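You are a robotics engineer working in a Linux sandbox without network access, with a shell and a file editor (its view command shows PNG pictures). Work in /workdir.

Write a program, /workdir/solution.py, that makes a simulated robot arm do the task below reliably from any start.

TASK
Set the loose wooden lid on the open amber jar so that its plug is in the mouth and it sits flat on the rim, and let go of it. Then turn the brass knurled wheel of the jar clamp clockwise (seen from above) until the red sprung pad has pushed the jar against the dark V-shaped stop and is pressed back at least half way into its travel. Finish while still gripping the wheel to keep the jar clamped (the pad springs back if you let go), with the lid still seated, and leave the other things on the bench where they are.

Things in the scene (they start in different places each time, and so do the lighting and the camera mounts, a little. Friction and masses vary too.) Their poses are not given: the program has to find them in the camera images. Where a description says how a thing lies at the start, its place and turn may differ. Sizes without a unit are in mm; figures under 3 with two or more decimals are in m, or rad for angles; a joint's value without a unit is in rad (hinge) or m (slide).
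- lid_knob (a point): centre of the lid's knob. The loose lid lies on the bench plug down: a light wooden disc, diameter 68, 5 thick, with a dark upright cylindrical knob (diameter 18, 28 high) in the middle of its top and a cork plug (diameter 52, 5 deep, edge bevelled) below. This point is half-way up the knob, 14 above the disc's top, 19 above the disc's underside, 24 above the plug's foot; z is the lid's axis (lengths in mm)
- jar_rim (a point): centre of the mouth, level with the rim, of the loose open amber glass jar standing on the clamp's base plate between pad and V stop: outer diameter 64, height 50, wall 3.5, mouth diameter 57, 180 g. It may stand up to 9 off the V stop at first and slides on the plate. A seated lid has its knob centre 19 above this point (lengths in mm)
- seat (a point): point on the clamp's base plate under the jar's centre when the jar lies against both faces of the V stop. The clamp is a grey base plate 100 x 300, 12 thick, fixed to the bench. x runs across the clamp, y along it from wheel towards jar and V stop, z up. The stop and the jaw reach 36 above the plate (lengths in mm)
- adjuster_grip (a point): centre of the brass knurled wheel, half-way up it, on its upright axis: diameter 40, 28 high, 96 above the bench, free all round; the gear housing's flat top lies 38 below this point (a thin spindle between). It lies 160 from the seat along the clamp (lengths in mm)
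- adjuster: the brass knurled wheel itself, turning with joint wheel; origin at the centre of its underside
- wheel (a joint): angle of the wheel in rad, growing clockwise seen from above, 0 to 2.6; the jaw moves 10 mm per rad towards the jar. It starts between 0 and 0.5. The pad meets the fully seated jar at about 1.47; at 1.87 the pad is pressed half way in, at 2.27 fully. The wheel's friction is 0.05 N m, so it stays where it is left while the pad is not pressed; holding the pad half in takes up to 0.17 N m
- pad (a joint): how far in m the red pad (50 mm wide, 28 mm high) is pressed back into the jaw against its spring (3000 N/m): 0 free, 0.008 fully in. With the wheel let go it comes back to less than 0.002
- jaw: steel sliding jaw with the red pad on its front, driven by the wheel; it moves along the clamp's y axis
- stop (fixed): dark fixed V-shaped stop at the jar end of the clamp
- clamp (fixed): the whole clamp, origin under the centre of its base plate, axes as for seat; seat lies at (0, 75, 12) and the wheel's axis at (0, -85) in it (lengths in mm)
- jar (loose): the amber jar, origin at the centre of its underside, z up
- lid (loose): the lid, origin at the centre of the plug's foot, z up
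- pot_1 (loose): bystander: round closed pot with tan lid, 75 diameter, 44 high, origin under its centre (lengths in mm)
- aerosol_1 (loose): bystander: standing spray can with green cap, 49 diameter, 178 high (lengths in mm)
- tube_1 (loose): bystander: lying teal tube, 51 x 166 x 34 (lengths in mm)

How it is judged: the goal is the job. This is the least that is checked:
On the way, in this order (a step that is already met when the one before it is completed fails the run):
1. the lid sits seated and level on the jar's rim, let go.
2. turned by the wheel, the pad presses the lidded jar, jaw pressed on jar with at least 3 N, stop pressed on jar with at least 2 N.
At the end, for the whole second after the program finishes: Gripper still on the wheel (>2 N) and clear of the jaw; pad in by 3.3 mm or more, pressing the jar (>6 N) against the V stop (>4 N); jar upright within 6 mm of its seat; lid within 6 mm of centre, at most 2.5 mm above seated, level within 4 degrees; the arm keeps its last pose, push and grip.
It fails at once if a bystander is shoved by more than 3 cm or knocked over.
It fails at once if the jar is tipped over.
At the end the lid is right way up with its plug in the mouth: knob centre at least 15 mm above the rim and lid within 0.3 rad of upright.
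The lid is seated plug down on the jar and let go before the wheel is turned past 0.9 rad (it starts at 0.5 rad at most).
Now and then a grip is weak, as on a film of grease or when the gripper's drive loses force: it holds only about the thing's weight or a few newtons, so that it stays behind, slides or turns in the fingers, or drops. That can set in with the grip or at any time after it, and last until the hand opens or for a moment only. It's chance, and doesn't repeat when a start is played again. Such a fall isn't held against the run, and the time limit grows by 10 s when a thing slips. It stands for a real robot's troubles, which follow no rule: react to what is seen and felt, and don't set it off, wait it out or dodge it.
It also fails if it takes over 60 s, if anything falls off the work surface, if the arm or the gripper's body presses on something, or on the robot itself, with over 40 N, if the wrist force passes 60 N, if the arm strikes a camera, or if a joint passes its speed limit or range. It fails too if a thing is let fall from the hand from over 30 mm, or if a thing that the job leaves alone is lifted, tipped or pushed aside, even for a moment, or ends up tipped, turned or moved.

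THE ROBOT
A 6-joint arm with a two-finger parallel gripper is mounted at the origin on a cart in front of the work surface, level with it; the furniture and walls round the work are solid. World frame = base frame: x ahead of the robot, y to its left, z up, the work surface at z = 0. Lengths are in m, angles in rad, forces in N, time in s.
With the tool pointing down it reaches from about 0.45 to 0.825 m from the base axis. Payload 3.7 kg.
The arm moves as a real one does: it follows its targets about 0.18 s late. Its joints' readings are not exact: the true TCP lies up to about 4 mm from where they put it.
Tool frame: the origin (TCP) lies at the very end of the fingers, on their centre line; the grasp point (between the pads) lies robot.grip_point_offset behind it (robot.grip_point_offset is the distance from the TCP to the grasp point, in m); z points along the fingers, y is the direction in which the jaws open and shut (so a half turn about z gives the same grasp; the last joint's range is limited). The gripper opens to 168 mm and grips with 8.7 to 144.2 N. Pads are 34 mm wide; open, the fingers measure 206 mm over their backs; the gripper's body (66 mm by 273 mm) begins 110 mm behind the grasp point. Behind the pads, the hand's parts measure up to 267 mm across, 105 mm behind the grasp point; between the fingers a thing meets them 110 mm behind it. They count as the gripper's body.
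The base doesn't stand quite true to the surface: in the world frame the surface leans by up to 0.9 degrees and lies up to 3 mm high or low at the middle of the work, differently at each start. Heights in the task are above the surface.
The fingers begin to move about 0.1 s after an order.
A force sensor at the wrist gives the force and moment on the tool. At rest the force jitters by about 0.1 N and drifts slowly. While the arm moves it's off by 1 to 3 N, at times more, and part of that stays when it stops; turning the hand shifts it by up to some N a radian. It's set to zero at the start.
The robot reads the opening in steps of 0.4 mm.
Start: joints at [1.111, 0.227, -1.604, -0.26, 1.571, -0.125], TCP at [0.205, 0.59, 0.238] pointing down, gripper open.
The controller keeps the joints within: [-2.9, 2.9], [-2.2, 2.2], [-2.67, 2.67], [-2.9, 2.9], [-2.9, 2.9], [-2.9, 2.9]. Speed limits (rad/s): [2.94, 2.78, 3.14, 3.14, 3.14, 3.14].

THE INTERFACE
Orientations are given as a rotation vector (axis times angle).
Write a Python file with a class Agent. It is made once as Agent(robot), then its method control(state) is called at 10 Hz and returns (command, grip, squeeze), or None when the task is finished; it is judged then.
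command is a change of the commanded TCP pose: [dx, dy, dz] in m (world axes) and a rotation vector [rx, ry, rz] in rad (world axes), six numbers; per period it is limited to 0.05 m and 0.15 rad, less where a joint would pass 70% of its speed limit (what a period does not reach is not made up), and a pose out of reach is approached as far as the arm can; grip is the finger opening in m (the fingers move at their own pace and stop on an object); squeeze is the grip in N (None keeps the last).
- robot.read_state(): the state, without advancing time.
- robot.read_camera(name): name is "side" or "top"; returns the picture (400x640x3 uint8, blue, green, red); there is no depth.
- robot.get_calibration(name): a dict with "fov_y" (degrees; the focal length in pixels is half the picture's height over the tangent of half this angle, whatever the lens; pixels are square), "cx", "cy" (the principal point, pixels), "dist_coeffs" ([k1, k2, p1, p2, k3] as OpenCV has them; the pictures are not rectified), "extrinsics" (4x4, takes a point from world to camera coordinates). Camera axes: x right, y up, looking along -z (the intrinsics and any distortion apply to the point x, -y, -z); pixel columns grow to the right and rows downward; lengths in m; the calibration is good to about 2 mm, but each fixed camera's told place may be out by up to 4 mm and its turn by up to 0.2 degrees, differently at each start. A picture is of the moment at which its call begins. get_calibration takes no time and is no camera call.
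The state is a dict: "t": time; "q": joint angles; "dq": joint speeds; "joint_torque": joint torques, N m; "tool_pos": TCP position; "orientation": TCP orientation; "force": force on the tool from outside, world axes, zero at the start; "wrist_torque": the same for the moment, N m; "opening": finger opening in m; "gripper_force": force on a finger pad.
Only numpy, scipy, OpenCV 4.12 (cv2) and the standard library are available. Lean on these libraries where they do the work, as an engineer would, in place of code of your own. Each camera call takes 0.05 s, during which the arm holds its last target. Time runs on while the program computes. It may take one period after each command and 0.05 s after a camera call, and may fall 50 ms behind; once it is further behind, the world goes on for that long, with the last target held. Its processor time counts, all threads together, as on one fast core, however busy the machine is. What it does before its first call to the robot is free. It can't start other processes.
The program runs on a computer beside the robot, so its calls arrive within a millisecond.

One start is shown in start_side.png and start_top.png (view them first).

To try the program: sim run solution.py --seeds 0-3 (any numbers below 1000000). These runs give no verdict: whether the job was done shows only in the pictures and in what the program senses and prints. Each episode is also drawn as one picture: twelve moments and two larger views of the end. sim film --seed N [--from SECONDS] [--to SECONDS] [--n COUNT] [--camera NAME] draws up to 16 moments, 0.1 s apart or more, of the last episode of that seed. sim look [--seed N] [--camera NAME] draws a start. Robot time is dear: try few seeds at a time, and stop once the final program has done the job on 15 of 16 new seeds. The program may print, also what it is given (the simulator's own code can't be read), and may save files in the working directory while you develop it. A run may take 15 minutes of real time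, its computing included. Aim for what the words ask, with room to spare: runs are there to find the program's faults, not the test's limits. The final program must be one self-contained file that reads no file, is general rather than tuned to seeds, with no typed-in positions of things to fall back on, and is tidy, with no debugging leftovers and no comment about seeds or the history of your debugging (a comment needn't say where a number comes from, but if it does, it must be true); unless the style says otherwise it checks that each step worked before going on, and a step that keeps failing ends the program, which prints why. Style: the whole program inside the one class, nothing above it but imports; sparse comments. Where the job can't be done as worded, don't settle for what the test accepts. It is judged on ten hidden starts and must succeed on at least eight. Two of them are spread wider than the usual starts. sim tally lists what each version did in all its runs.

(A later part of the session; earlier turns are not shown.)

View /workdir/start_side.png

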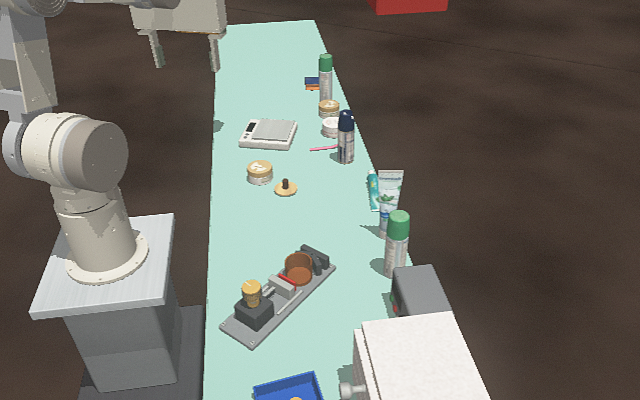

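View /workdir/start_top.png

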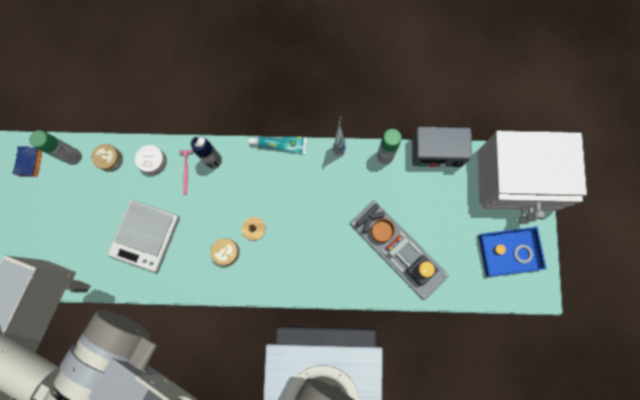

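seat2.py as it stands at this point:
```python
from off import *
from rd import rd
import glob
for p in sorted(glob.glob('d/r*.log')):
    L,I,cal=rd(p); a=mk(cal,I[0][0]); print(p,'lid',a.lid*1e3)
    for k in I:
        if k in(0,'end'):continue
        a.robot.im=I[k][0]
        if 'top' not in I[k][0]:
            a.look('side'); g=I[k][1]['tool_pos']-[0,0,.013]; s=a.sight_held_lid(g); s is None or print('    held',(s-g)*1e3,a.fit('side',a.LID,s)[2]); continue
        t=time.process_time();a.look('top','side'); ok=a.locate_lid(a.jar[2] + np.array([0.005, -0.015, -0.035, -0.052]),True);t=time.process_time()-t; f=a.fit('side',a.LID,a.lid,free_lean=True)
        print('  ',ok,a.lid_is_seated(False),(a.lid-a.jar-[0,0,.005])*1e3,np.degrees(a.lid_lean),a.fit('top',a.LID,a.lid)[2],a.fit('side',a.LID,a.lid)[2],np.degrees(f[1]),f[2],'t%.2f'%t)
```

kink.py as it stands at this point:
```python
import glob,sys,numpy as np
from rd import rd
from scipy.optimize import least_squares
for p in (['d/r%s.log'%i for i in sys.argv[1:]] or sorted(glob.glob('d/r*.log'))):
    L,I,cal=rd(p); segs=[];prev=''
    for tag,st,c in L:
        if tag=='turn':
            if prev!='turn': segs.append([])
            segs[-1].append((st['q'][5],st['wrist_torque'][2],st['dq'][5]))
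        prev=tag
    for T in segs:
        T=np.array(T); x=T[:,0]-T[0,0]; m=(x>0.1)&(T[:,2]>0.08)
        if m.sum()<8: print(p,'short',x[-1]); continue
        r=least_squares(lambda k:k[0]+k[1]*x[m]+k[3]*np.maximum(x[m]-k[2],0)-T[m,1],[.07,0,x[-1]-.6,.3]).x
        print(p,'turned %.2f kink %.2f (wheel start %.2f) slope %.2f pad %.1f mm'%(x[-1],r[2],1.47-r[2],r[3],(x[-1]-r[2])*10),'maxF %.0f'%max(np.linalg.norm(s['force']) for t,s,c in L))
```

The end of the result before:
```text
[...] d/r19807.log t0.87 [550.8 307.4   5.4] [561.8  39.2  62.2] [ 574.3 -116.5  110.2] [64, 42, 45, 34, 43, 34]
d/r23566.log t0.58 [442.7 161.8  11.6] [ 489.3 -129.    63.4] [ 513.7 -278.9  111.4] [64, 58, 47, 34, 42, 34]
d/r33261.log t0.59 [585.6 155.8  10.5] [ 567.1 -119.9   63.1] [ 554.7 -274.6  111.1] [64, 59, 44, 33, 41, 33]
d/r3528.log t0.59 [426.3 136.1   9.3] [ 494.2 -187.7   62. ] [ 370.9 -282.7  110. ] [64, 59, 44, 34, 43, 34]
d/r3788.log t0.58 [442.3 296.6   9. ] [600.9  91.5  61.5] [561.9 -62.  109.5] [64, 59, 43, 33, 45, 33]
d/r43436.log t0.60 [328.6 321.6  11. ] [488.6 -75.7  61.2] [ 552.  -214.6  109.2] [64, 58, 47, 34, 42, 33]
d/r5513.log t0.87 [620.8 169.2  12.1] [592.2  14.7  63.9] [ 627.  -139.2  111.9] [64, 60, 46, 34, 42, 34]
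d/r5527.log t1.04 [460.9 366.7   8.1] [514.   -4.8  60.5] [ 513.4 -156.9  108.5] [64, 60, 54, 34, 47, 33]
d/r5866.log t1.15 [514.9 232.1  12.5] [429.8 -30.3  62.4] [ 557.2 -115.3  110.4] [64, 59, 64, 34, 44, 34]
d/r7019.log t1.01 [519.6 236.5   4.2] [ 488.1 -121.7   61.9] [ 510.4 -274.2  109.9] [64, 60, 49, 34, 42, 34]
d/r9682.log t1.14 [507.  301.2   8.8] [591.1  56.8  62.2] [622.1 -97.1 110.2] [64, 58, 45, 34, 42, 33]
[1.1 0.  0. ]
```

```bash
cd /workdir; OMP_NUM_THREADS=1 python3 seat2.py | grep -v -E 'held|log' ; cat solution.py wrap.txt > dev.py; sim run dev.py --seeds 31,71 | grep -v drawn | tee o.txt; python3 kink.py $(grep ' log ' o.txt | awk '{print $2}')
```

```text
   True True [ 0.9  0.  -0.4] [0. 0.] 61 47 [-3.6 -0.3] 55 t0.67
   True True [1.1 0.9 0. ] [0. 0.] 61 53 [-0.9  0.6] 55 t0.41
   True True [ 0.6  1.2 -1.3] [0. 0.] 58 39 [-2.8  0.3] 43 t0.74
   True True [ 1.2  0.9 -0.5] [0. 0.] 58 57 [ 0.7 -0.5] 57 t0.68
   True True [0.8 0.4 0.2] [0. 0.] 61 46 [-0.4 -0.6] 46 t0.65
   True False [ 81.9 -13.4 -55.8] [-0.9  8.4] 64 43 [-0.9  8.5] 59 t1.09
   True True [-0.   1.   0.1] [0. 0.] 58 48 [-1.4  2.1] 53 t0.73
   True False [ 0.1 -7.7  4. ] [-8.6 -0.9] 59 31 [-8.7 -1.1] 53 t1.06
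   True False [0.5 5.9 3.8] [ 7.3 -2. ] 59 37 [ 7.1 -1.8] 60 t0.83
   True False [7.7 0.3 4. ] [ 1.5 -9.2] 60 34 [ 1.2 -9.1] 57 t0.63
   True True [-0.1 -2.2  1. ] [0. 0.] 60 60 [-1.4 -1.1] 59 t0.59
   True True [ 1.6  0.6 -0.1] [0. 0.] 64 42 [-0.2 -1.2] 42 t0.77
   True True [ 0.4  2.9 -0.4] [0. 0.] 52 55 [ 0.7 -0.4] 57 t0.67
   True True [ 0.3  0.3 -0.1] [0. 0.] 58 42 [-0.5 -0.8] 42 t1.05
   True True [ 0.3  1.3 -0.5] [0. 0.] 53 59 [1.6 0.7] 58 t0.64
   True True [-3.4  0.9  0.2] [0. 0.] 60 60 [0.1 1.5] 58 t0.50
   True True [-2.8  8.3 -0.2] [0. 0.] 64 58 [0.5 1.7] 59 t0.66
   True True [-0.8  7.2 -0.3] [0. 0.] 60 56 [0.5 1.4] 59 t0.68
   True False [ 84.  261.7 -54.7] [0. 0.] 64 58 [-0.2 -0.2] 58 t0.49
   True True [ 0.4  0.4 -0.5] [0. 0.] 57 58 [1.4 0.3] 59 t0.48
   True False [ 29.2 356.3 -62.8] [0. 0.] 64 58 [ 0.2 -0.5] 58 t0.64
   True True [ 0.7  0.5 -0.6] [0. 0.] 54 59 [ 0.2 -1.5] 59 t0.55
   True True [ 0.7  1.6 -0.1] [0. 0.] 63 57 [-0.7  1.2] 55 t0.68
seed 31: ran (28.8 s, 0.25 s of it while the program computed)
  peaks (forces smoothed over 0.04 s; joint_speed as a share of its limit): {'wrist_N': 17.59, 'joint_speed': 0.39}
  printed:
    log 36653
    lid [435.9 248.5   8.7] jar [ 482.4 -121.    61.1] wheel [ 452.1 -271.8  109.1]
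    9.5 touch 83.9 after 8.2
    9.7 held (array([-0.6, -1.3,  0. ]), 45) yaw 0.0
    12.8 touch 78.8 after 8.1
    15.4 seated? True felt True off [ 0.4  2.  -0.2] lean [0. 0.]
    Lid seated: 2.1 mm from where the jar was seen, height off by -0.2 mm.
    19.3 centred [0. 0.] F [ 2.  -3.8 -1.1] zero 0.017
    23.0 centred [-1.3  0. ] F [ 4.  -7.8 -1.3] zero -0.011
    Wheel turned by 1.88 rad, held with 0.227 N m.
    27.4 turned 1.88 True torque 0.225 drift 0.018 F [-7.1  4.7 -5.3] q6 -0.37
    Done.
seed 71: ran (34.33 s, 0.47 s of it while the program computed)
  peaks (forces smoothed over 0.04 s; joint_speed as a share of its limit): {'wrist_N': 24.72, 'joint_speed': 0.39}
  printed:
    log 31861
    lid [590.9 148.6   8.9] jar [528.8   2.3  61.3] wheel [ 577.9 -140.9  109.3]
    5.2 carry failed 0.002992 [590.9 148.6  75.5]
    8.0 seated? False felt False off [ 61.1 147.8 -57.3] lean [0. 0.]
    The lid is not seated; taking it again.
    15.7 touch 85.5 after 6.8
    15.9 held (array([0.2, 0.3, 0. ]), 29) yaw 0.0
    19.1 touch 80.7 after 7.8
    21.7 seated? True felt True off [-0.1  0.8  0.9] lean [0. 0.]
    Lid seated: 0.8 mm from where the jar was seen, height off by 0.9 mm.
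    25.5 centred [0. 0.] F [-3.  -2.6  2. ] zero -0.032
    28.7 centred [0. 0.] F [ 17.2  -5.1 -11.7] zero 0.014
    Wheel turned by 1.86 rad, held with 0.254 N m.
    32.9 turned 1.86 True torque 0.254 drift -0.030 F [-2.7 -3.4  6.2] q6 0.23
    Done.
2 run
d/r36653.log turned 1.88 kink 1.28 (wheel start 0.19) slope 0.20 pad 6.0 mm maxF 19
d/r31861.log turned 1.86 kink 1.35 (wheel start 0.12) slope 0.27 pad 5.1 mm maxF 25
```

```bash
cd /workdir; sim run solution.py --seeds 2000-2003 | tee f1.txt; sim run solution.py --seeds 2004-2007 | tee f2.txt
```

```text
seed 2000: ran (27.08 s, 0.33 s of it while the program computed)
  peaks (forces smoothed over 0.04 s; joint_speed as a share of its limit): {'wrist_N': 24.93, 'joint_speed': 0.39}
  printed:
    Lid seated: 1.8 mm from where the jar was seen, height off by 0.2 mm.
    Wheel turned by 2.02 rad, held with 0.233 N m.
    Done.
seed 2001: ran (28.89 s, 0.44 s of it while the program computed)
  peaks (forces smoothed over 0.04 s; joint_speed as a share of its limit): {'wrist_N': 27.9, 'joint_speed': 0.39}
  printed:
    Lid seated: 2.3 mm from where the jar was seen, height off by -0.5 mm.
    Wheel turned by 1.92 rad, held with 0.239 N m.
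    Done.
seed 2002: ran (28.98 s, 0.33 s of it while the program computed)
  peaks (forces smoothed over 0.04 s; joint_speed as a share of its limit): {'wrist_N': 24.22, 'joint_speed': 0.39}
  printed:
    Lid seated: 1.6 mm from where the jar was seen, height off by -0.5 mm.
    Wheel turned by 2.00 rad, held with 0.227 N m.
    Done.
seed 2003: ran (27.75 s, 0.2 s of it while the program computed)
  peaks (forces smoothed over 0.04 s; joint_speed as a share of its limit): {'wrist_N': 16.57, 'joint_speed': 0.39}
  printed:
    Lid seated: 1.4 mm from where the jar was seen, height off by 0.1 mm.
    Wheel turned by 2.04 rad, held with 0.223 N m.
    Done.
seed 2000 drawn, picture: /workdir/pics/film_38_2000.png
seed 2001 drawn, picture: /workdir/pics/film_38_2001.png
seed 2002 drawn, picture: /workdir/pics/film_38_2002.png
seed 2003 drawn, picture: /workdir/pics/film_38_2003.png
4 run
seed 2004: ran (27.82 s, 0.28 s of it while the program computed)
  peaks (forces smoothed over 0.04 s; joint_speed as a share of its limit): {'wrist_N': 24.29, 'joint_speed': 0.39}
  printed:
    Lid seated: 1.9 mm from where the jar was seen, height off by 0.3 mm.
    Wheel turned by 1.80 rad, held with 0.228 N m.
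    Done.
seed 2005: ran (28.37 s, 0.32 s of it while the program computed)
  peaks (forces smoothed over 0.04 s; joint_speed as a share of its limit): {'wrist_N': 25.98, 'joint_speed': 0.39}
  printed:
    Lid seated: 0.3 mm from where the jar was seen, height off by 0.1 mm.
    Wheel turned by 1.89 rad, held with 0.237 N m.
    Done.
seed 2006: ran (27.92 s, 0.28 s of it while the program computed)
  peaks (forces smoothed over 0.04 s; joint_speed as a share of its limit): {'wrist_N': 32.17, 'joint_speed': 0.39}
  printed:
    Lid seated: 1.7 mm from where the jar was seen, height off by 0.5 mm.
    Wheel turned by 1.87 rad, held with 0.229 N m.
    Done.
seed 2007: ran (27.77 s, 0.12 s of it while the program computed)
  peaks (forces smoothed over 0.04 s; joint_speed as a share of its limit): {'wrist_N': 21.68, 'joint_speed': 0.39}
  printed:
    Lid seated: 1.3 mm from where the jar was seen, height off by -0.4 mm.
    Wheel turned by 1.81 rad, held with 0.227 N m.
    Done.
seed 2004 drawn, picture: /workdir/pics/film_42_2004.png
seed 2005 drawn, picture: /workdir/pics/film_42_2005.png
seed 2006 drawn, picture: /workdir/pics/film_42_2006.png
seed 2007 drawn, picture: /workdir/pics/film_42_2007.png
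4 run
```

```bash
cd /workdir; cat > ends.py <<'E'
import sys,glob,cv2,numpy as np
T=[]
for s in sys.argv[1:]:
    im=cv2.imread(sorted(glob.glob(f'pics/film_*_{s}.png'))[-1]); e=im[675:]
    t=cv2.resize(np.hstack([e[120:340,150:480],e[150:370,790:1030]]),None,fx=1.7,fy=1.7,interpolation=cv2.INTER_CUBIC); cv2.putText(t,s,(5,20),0,.7,(0,0,255),2); T.append(t)
cv2.imwrite('m.png',np.vstack([np.hstack(T[i:i+2]) for i in range(0,len(T),2)]))
E
python3 ends.py $(seq 2000 2007)
```

View /workdir/m.png

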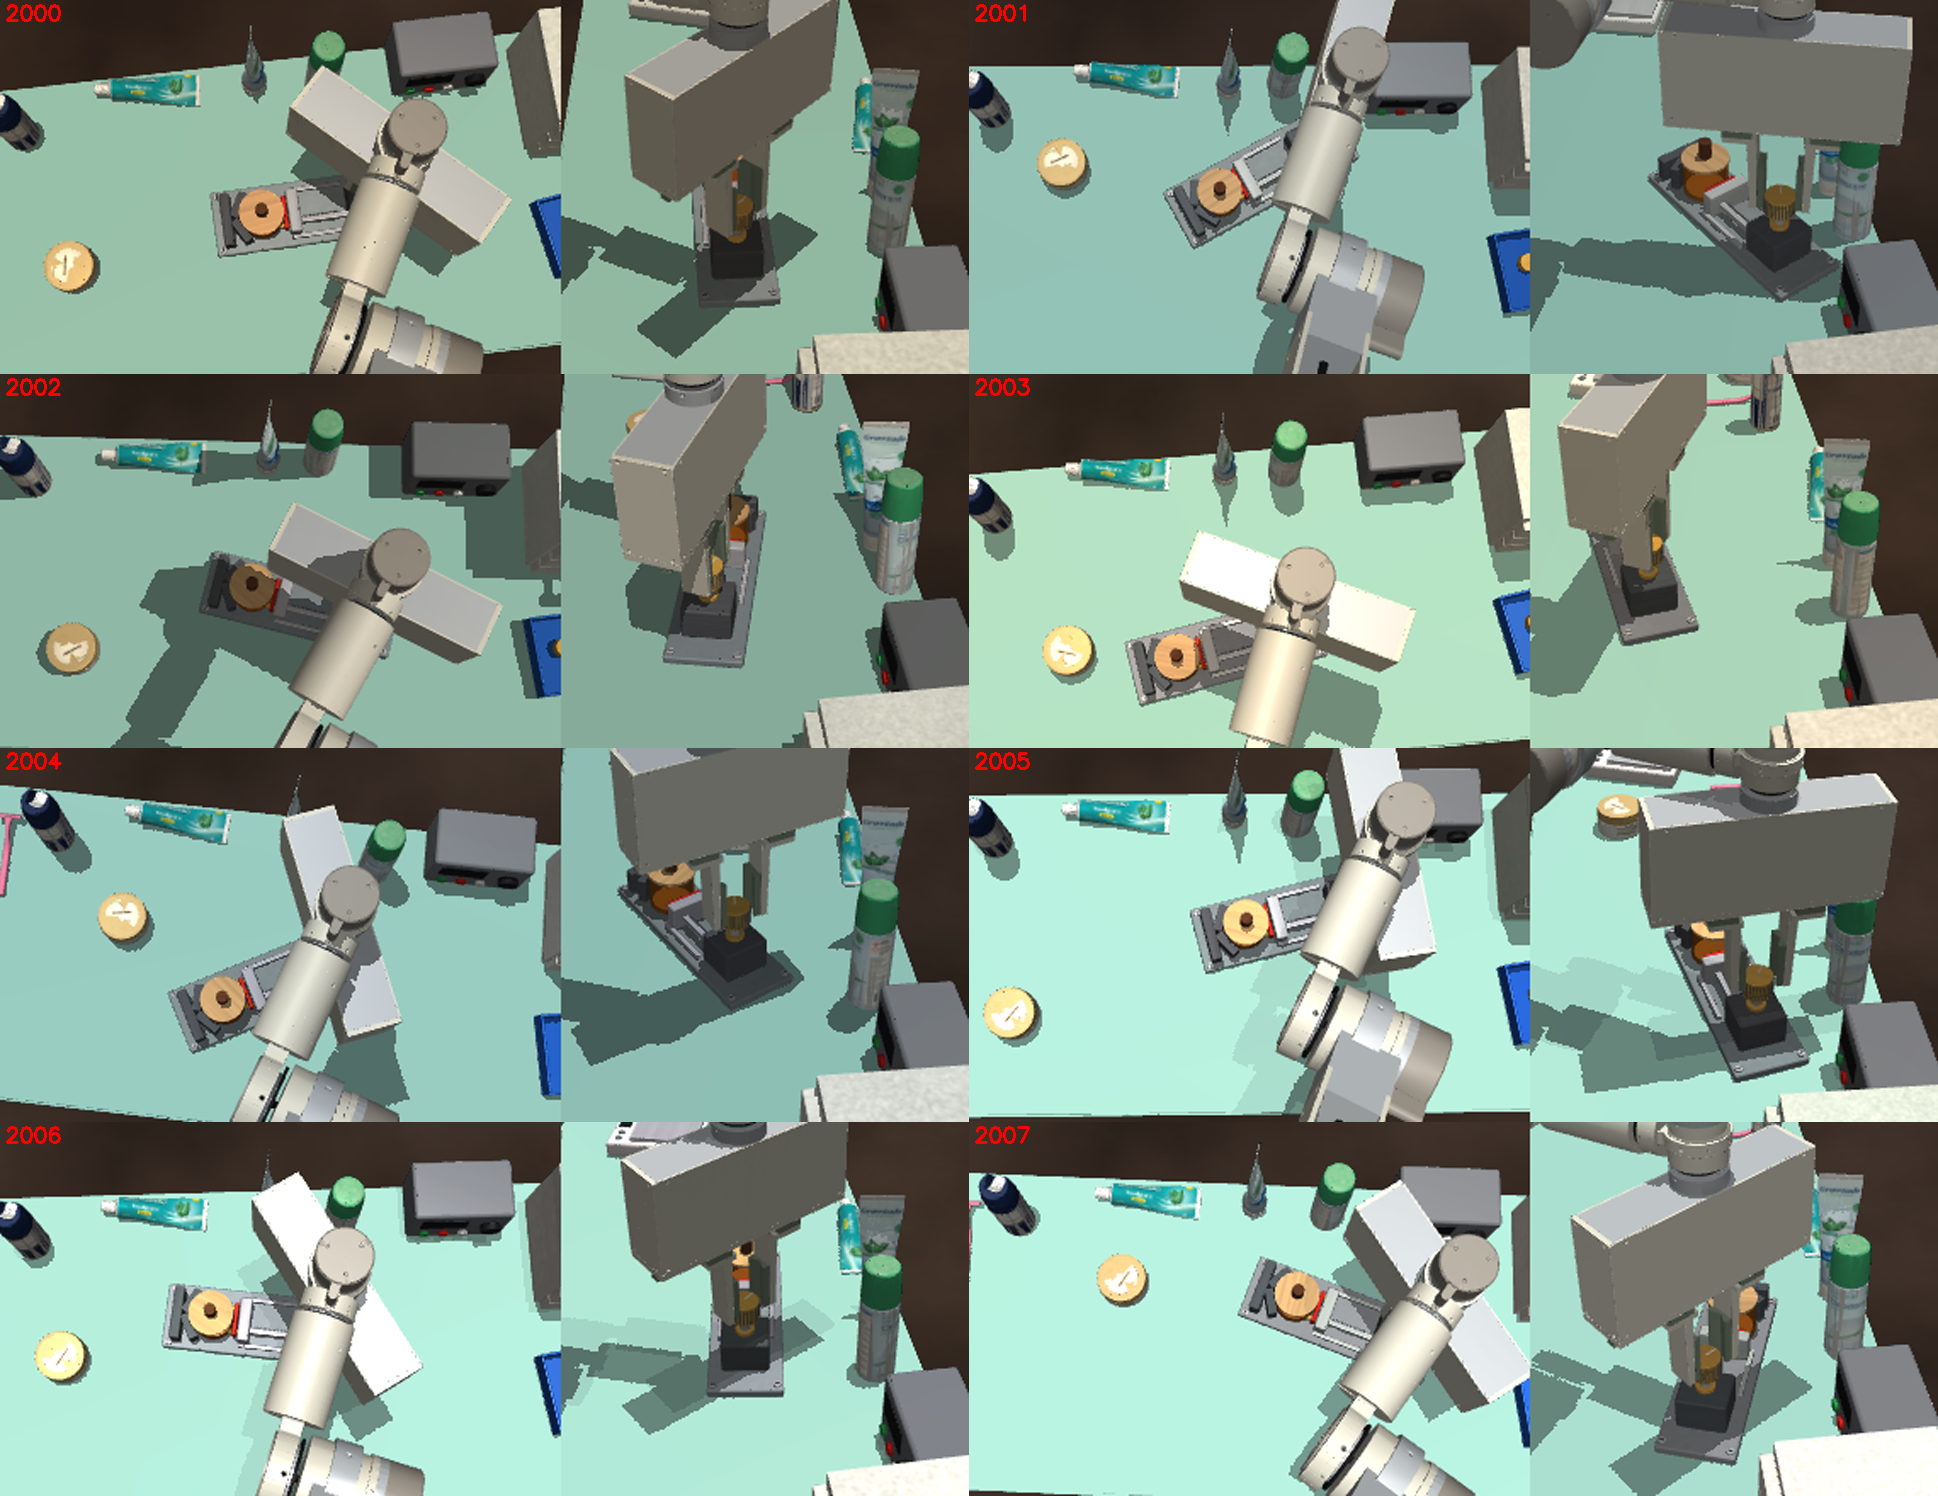

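```bash
cd /workdir; sim run solution.py --seeds 2008-2011 | grep -v drawn; sim run solution.py --seeds 2012-2015 | grep -v drawn; python3 ends.py $(seq 2008 2015); sim tally
```

View /workdir/m.png

```text
seed 2008: ran (29.17 s, 0.33 s of it while the program computed)
  peaks (forces smoothed over 0.04 s; joint_speed as a share of its limit): {'wrist_N': 19.48, 'joint_speed': 0.39}
  printed:
    Lid seated: 1.0 mm from where the jar was seen, height off by 0.5 mm.
    Wheel turned by 2.21 rad, held with 0.235 N m.
    Done.
seed 2009: ran (36.5 s, 0.35 s of it while the program computed)
  peaks (forces smoothed over 0.04 s; joint_speed as a share of its limit): {'wrist_N': 32.25, 'joint_speed': 0.39}
  printed:
    The lid is not seated; taking it again.
    Lid seated: 0.7 mm from where the jar was seen, height off by 0.0 mm.
    Wheel turned by 2.12 rad, held with 0.238 N m.
    Done.
seed 2010: ran (29.34 s, 0.19 s of it while the program computed)
  peaks (forces smoothed over 0.04 s; joint_speed as a share of its limit): {'wrist_N': 23.73, 'joint_speed': 0.39}
  printed:
    Lid seated: 2.0 mm from where the jar was seen, height off by -0.5 mm.
    Wheel turned by 1.88 rad, held with 0.242 N m.
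    Done.
seed 2011: ran (28.37 s, 0.32 s of it while the program computed)
  peaks (forces smoothed over 0.04 s; joint_speed as a share of its limit): {'wrist_N': 13.5, 'joint_speed': 0.39}
  printed:
    Lid seated: 1.2 mm from where the jar was seen, height off by -0.5 mm.
    Wheel turned by 1.78 rad, held with 0.231 N m.
    Done.
4 run
seed 2012: ran (35.98 s, 0.53 s of it while the program computed)
  peaks (forces smoothed over 0.04 s; joint_speed as a share of its limit): {'wrist_N': 26.0, 'joint_speed': 0.39}
  printed:
    The lid is not seated; taking it again.
    Lid seated: 0.9 mm from where the jar was seen, height off by 0.2 mm.
    Wheel turned by 2.28 rad, held with 0.235 N m.
    Done.
seed 2013: ran (28.6 s, 0.25 s of it while the program computed)
  peaks (forces smoothed over 0.04 s; joint_speed as a share of its limit): {'wrist_N': 25.44, 'joint_speed': 0.39}
  printed:
    Lid seated: 0.7 mm from where the jar was seen, height off by 0.0 mm.
    Wheel turned by 2.14 rad, held with 0.237 N m.
    Done.
seed 2014: ran (36.23 s, 0.28 s of it while the program computed)
  peaks (forces smoothed over 0.04 s; joint_speed as a share of its limit): {'wrist_N': 27.47, 'joint_speed': 0.39}
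  printed:
    The lid is not seated; taking it again.
    Lid seated: 1.8 mm from where the jar was seen, height off by -0.1 mm.
    Wheel turned by 2.06 rad, held with 0.236 N m.
    Done.
seed 2015: ran (28.18 s, 0.43 s of it while the program computed)
  peaks (forces smoothed over 0.04 s; joint_speed as a share of its limit): {'wrist_N': 25.65, 'joint_speed': 0.39}
  printed:
    Lid seated: 0.8 mm from where the jar was seen, height off by -0.2 mm.
    Wheel turned by 1.94 rad, held with 0.239 N m.
    Done.
4 run
version 1, probe.py: 2 runs, on seeds 0-1; peak wrist force 0 N, highest fall 0 mm, largest shift of a thing to be left alone 0 mm
version 2, probe.py: 12 runs, on seeds 6,8,11,16,19-20,23-25,39,41,71; peak wrist force 0 N, highest fall 0 mm, largest shift of a thing to be left alone 0 mm
version 3, exp1.py: 1 runs, on seeds 6; peak wrist force 62 N, highest fall 0 mm, largest shift of a thing to be left alone 0 mm
version 4, exp1.py: 1 runs, on seeds 6; peak wrist force 29 N, highest fall 0 mm, largest shift of a thing to be left alone 0 mm
version 5, dev.py: 8 runs, on seeds 0-1,11-12,16,19-20,24; peak wrist force 54 N, highest fall 0 mm, largest shift of a thing to be left alone 0 mm
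version 6, exp2.py: 1 runs, on seeds 23; peak wrist force 7 N, highest fall 0 mm, largest shift of a thing to be left alone 0 mm
version 7, exp2.py: 1 runs, on seeds 25; peak wrist force 24 N, highest fall 2 mm, largest shift of a thing to be left alone 0 mm
version 8, exp2.py: 1 runs, on seeds 25; peak wrist force 20 N, highest fall 3 mm, largest shift of a thing to be left alone 0 mm
version 9, dev.py: 5 runs, on seeds 44,60,63,70,74; peak wrist force 28 N, highest fall 0 mm, largest shift of a thing to be left alone 0 mm
version 10, dev.py: 2 runs, on seeds 31,71; peak wrist force 25 N, highest fall 0 mm, largest shift of a thing to be left alone 0 mm
version 11, solution.py as it stands: 16 runs, on seeds 2000-2015; peak wrist force 32 N, highest fall 0 mm, largest shift of a thing to be left alone 0 mm
```

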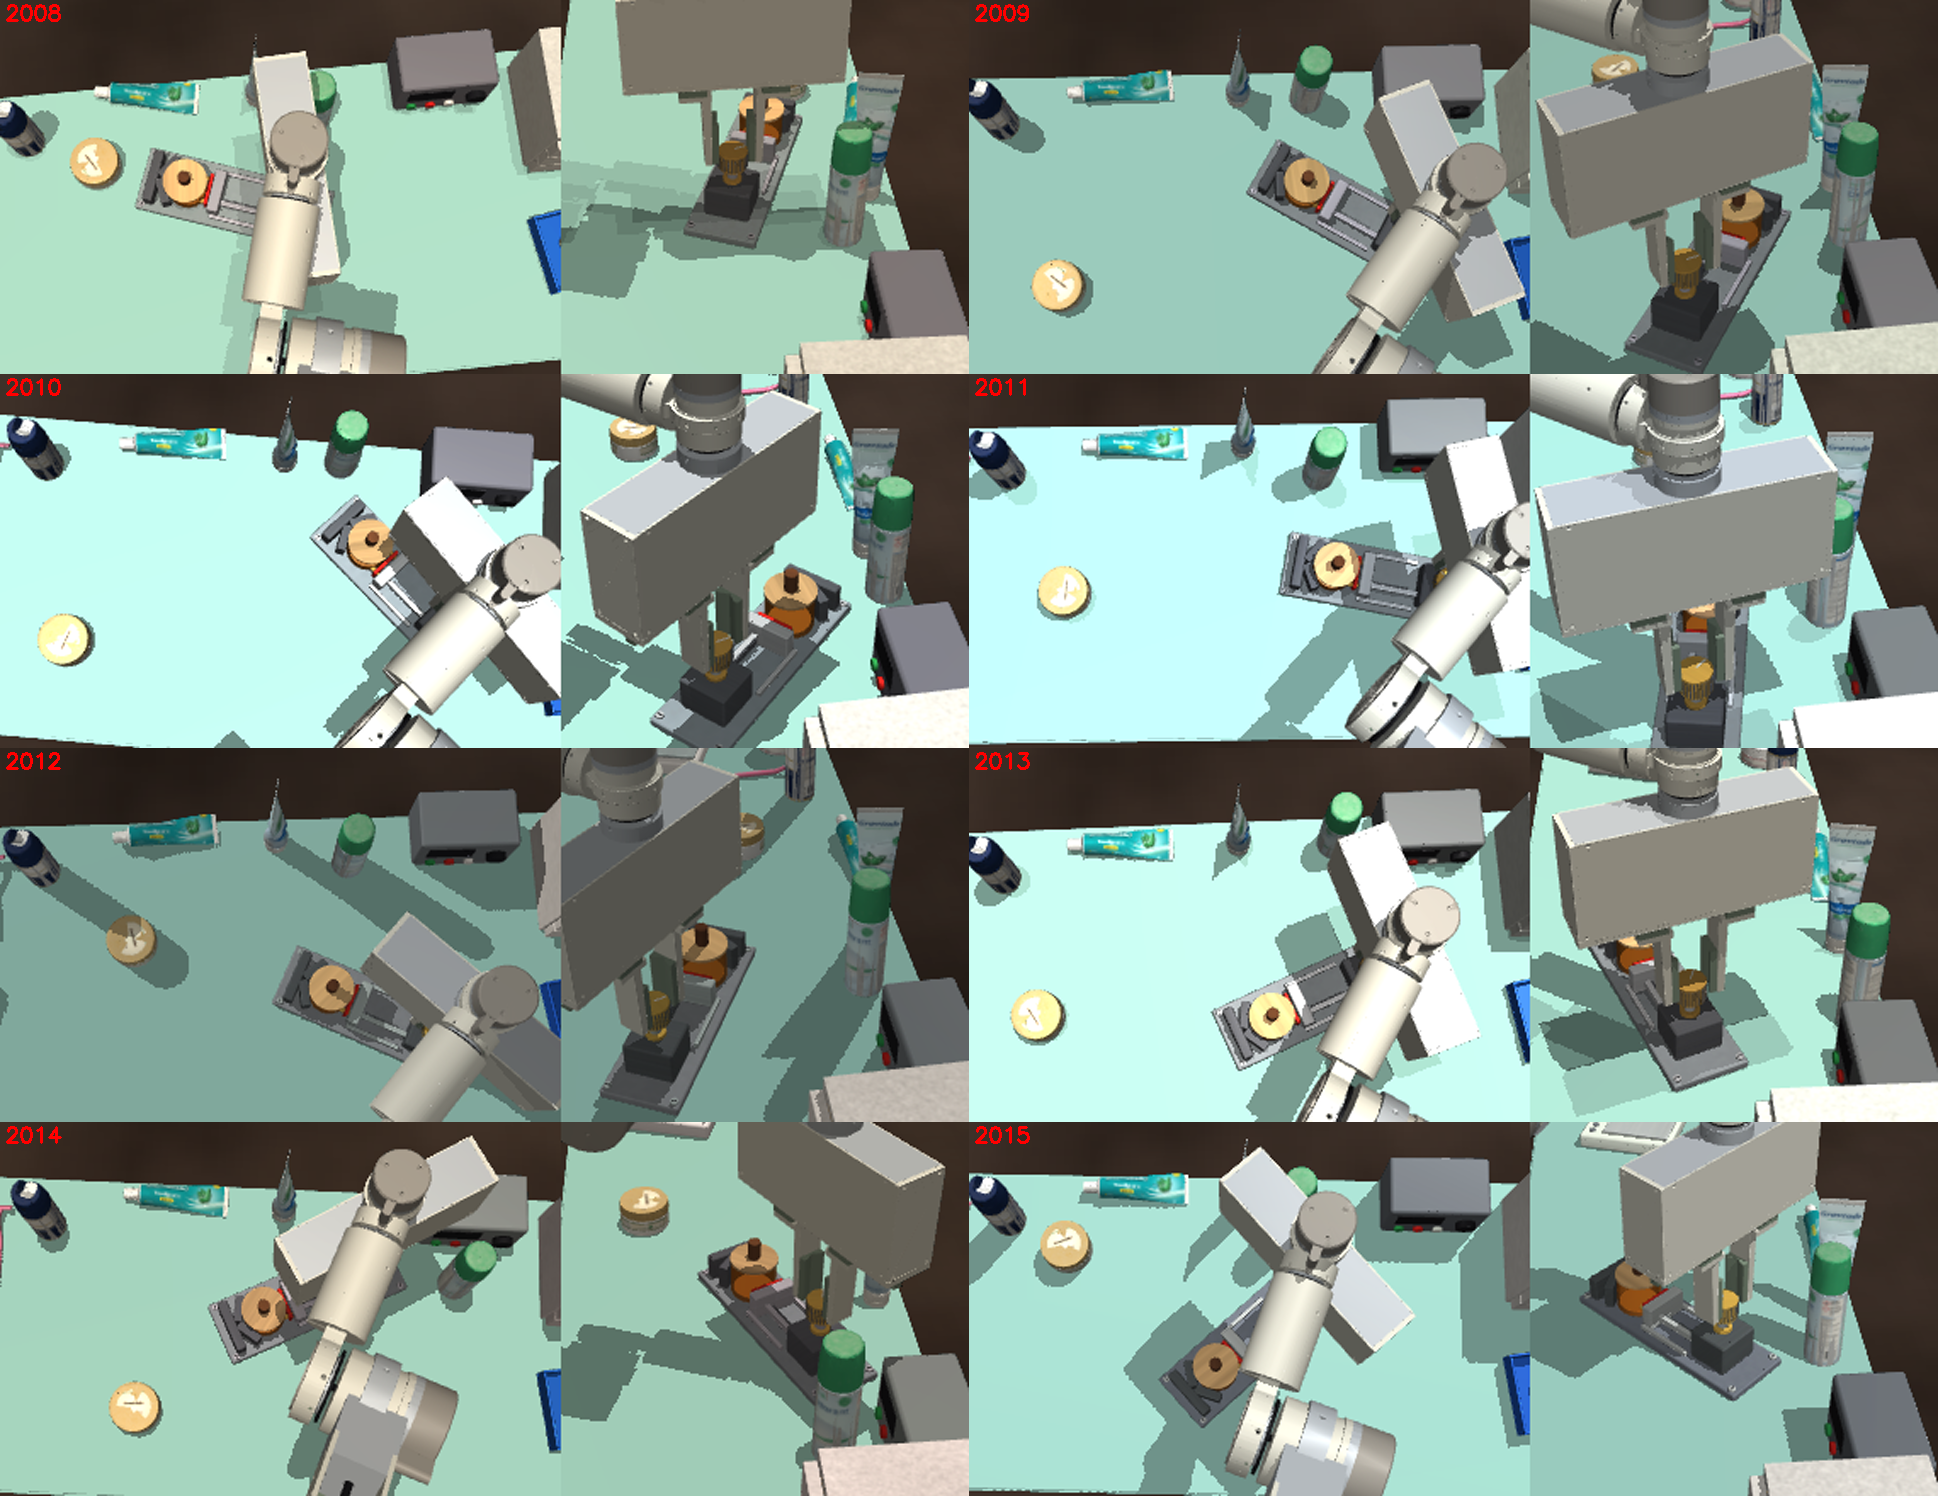

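```bash
cd /workdir; i=0; for s in 2009 2012 2014; do f=$(sim film --seed $s --from 3.6 --to 6.6 --n 4 --camera side | sed 's/picture: //'); cp $f r$i.png; i=$((i+1)); done; python3 -c "
import cv2,numpy as np
cv2.imwrite('m.png',np.vstack([cv2.imread(f'r{i}.png') for i in range(3)]))"; awk 'length>120' solution.py | wc -l; grep -n -i -E 'seed|open\(|pickle' solution.py
```

View /workdir/m.png

```text
0
```

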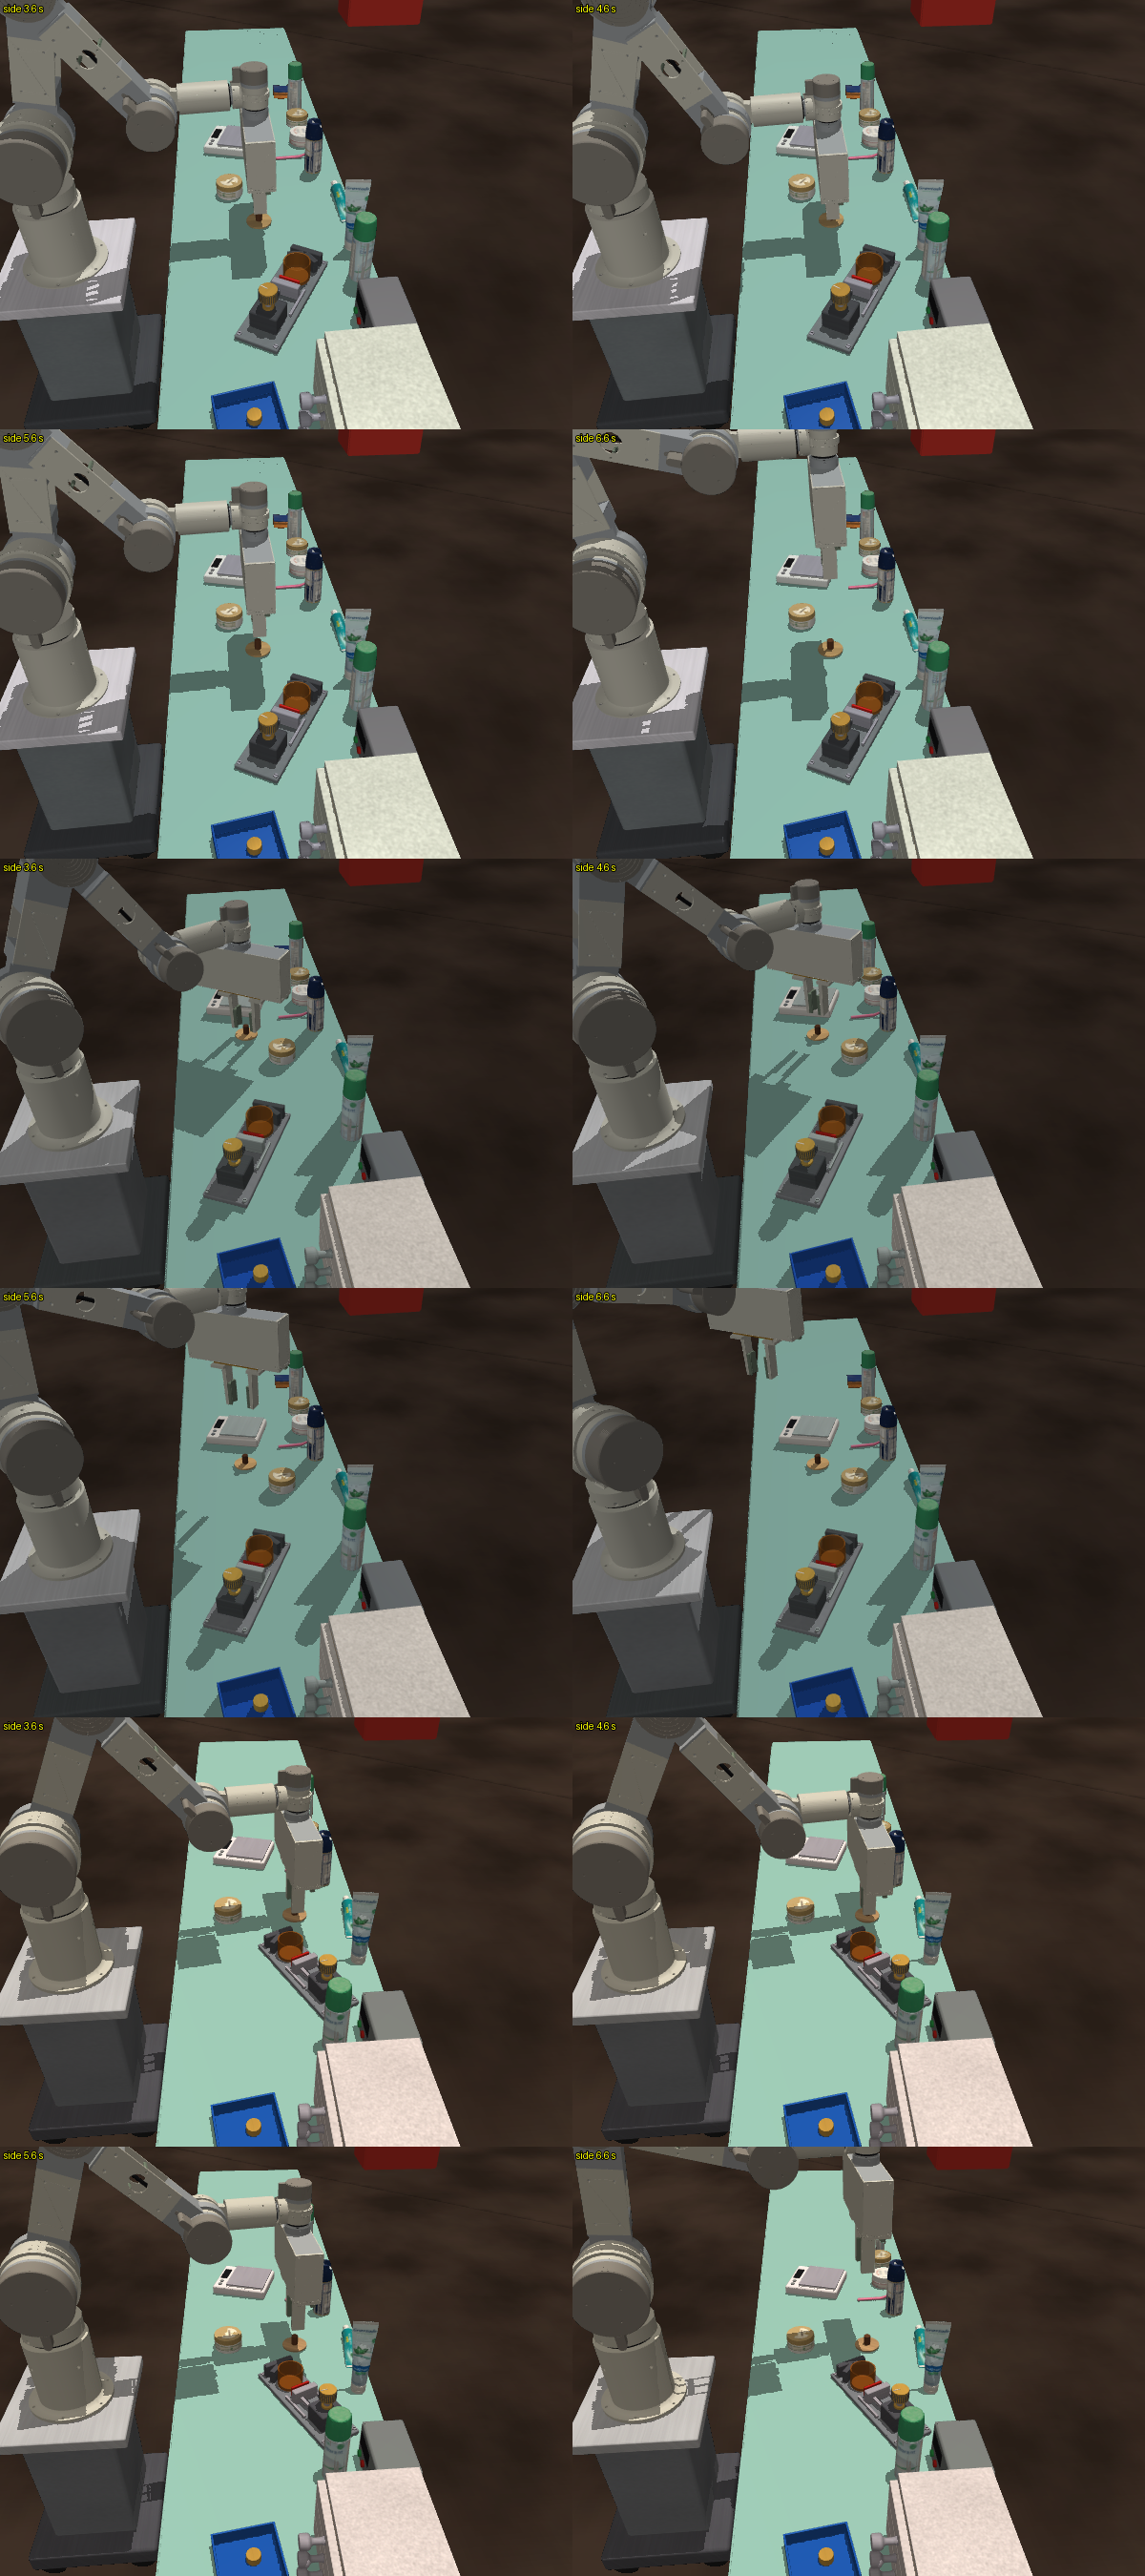

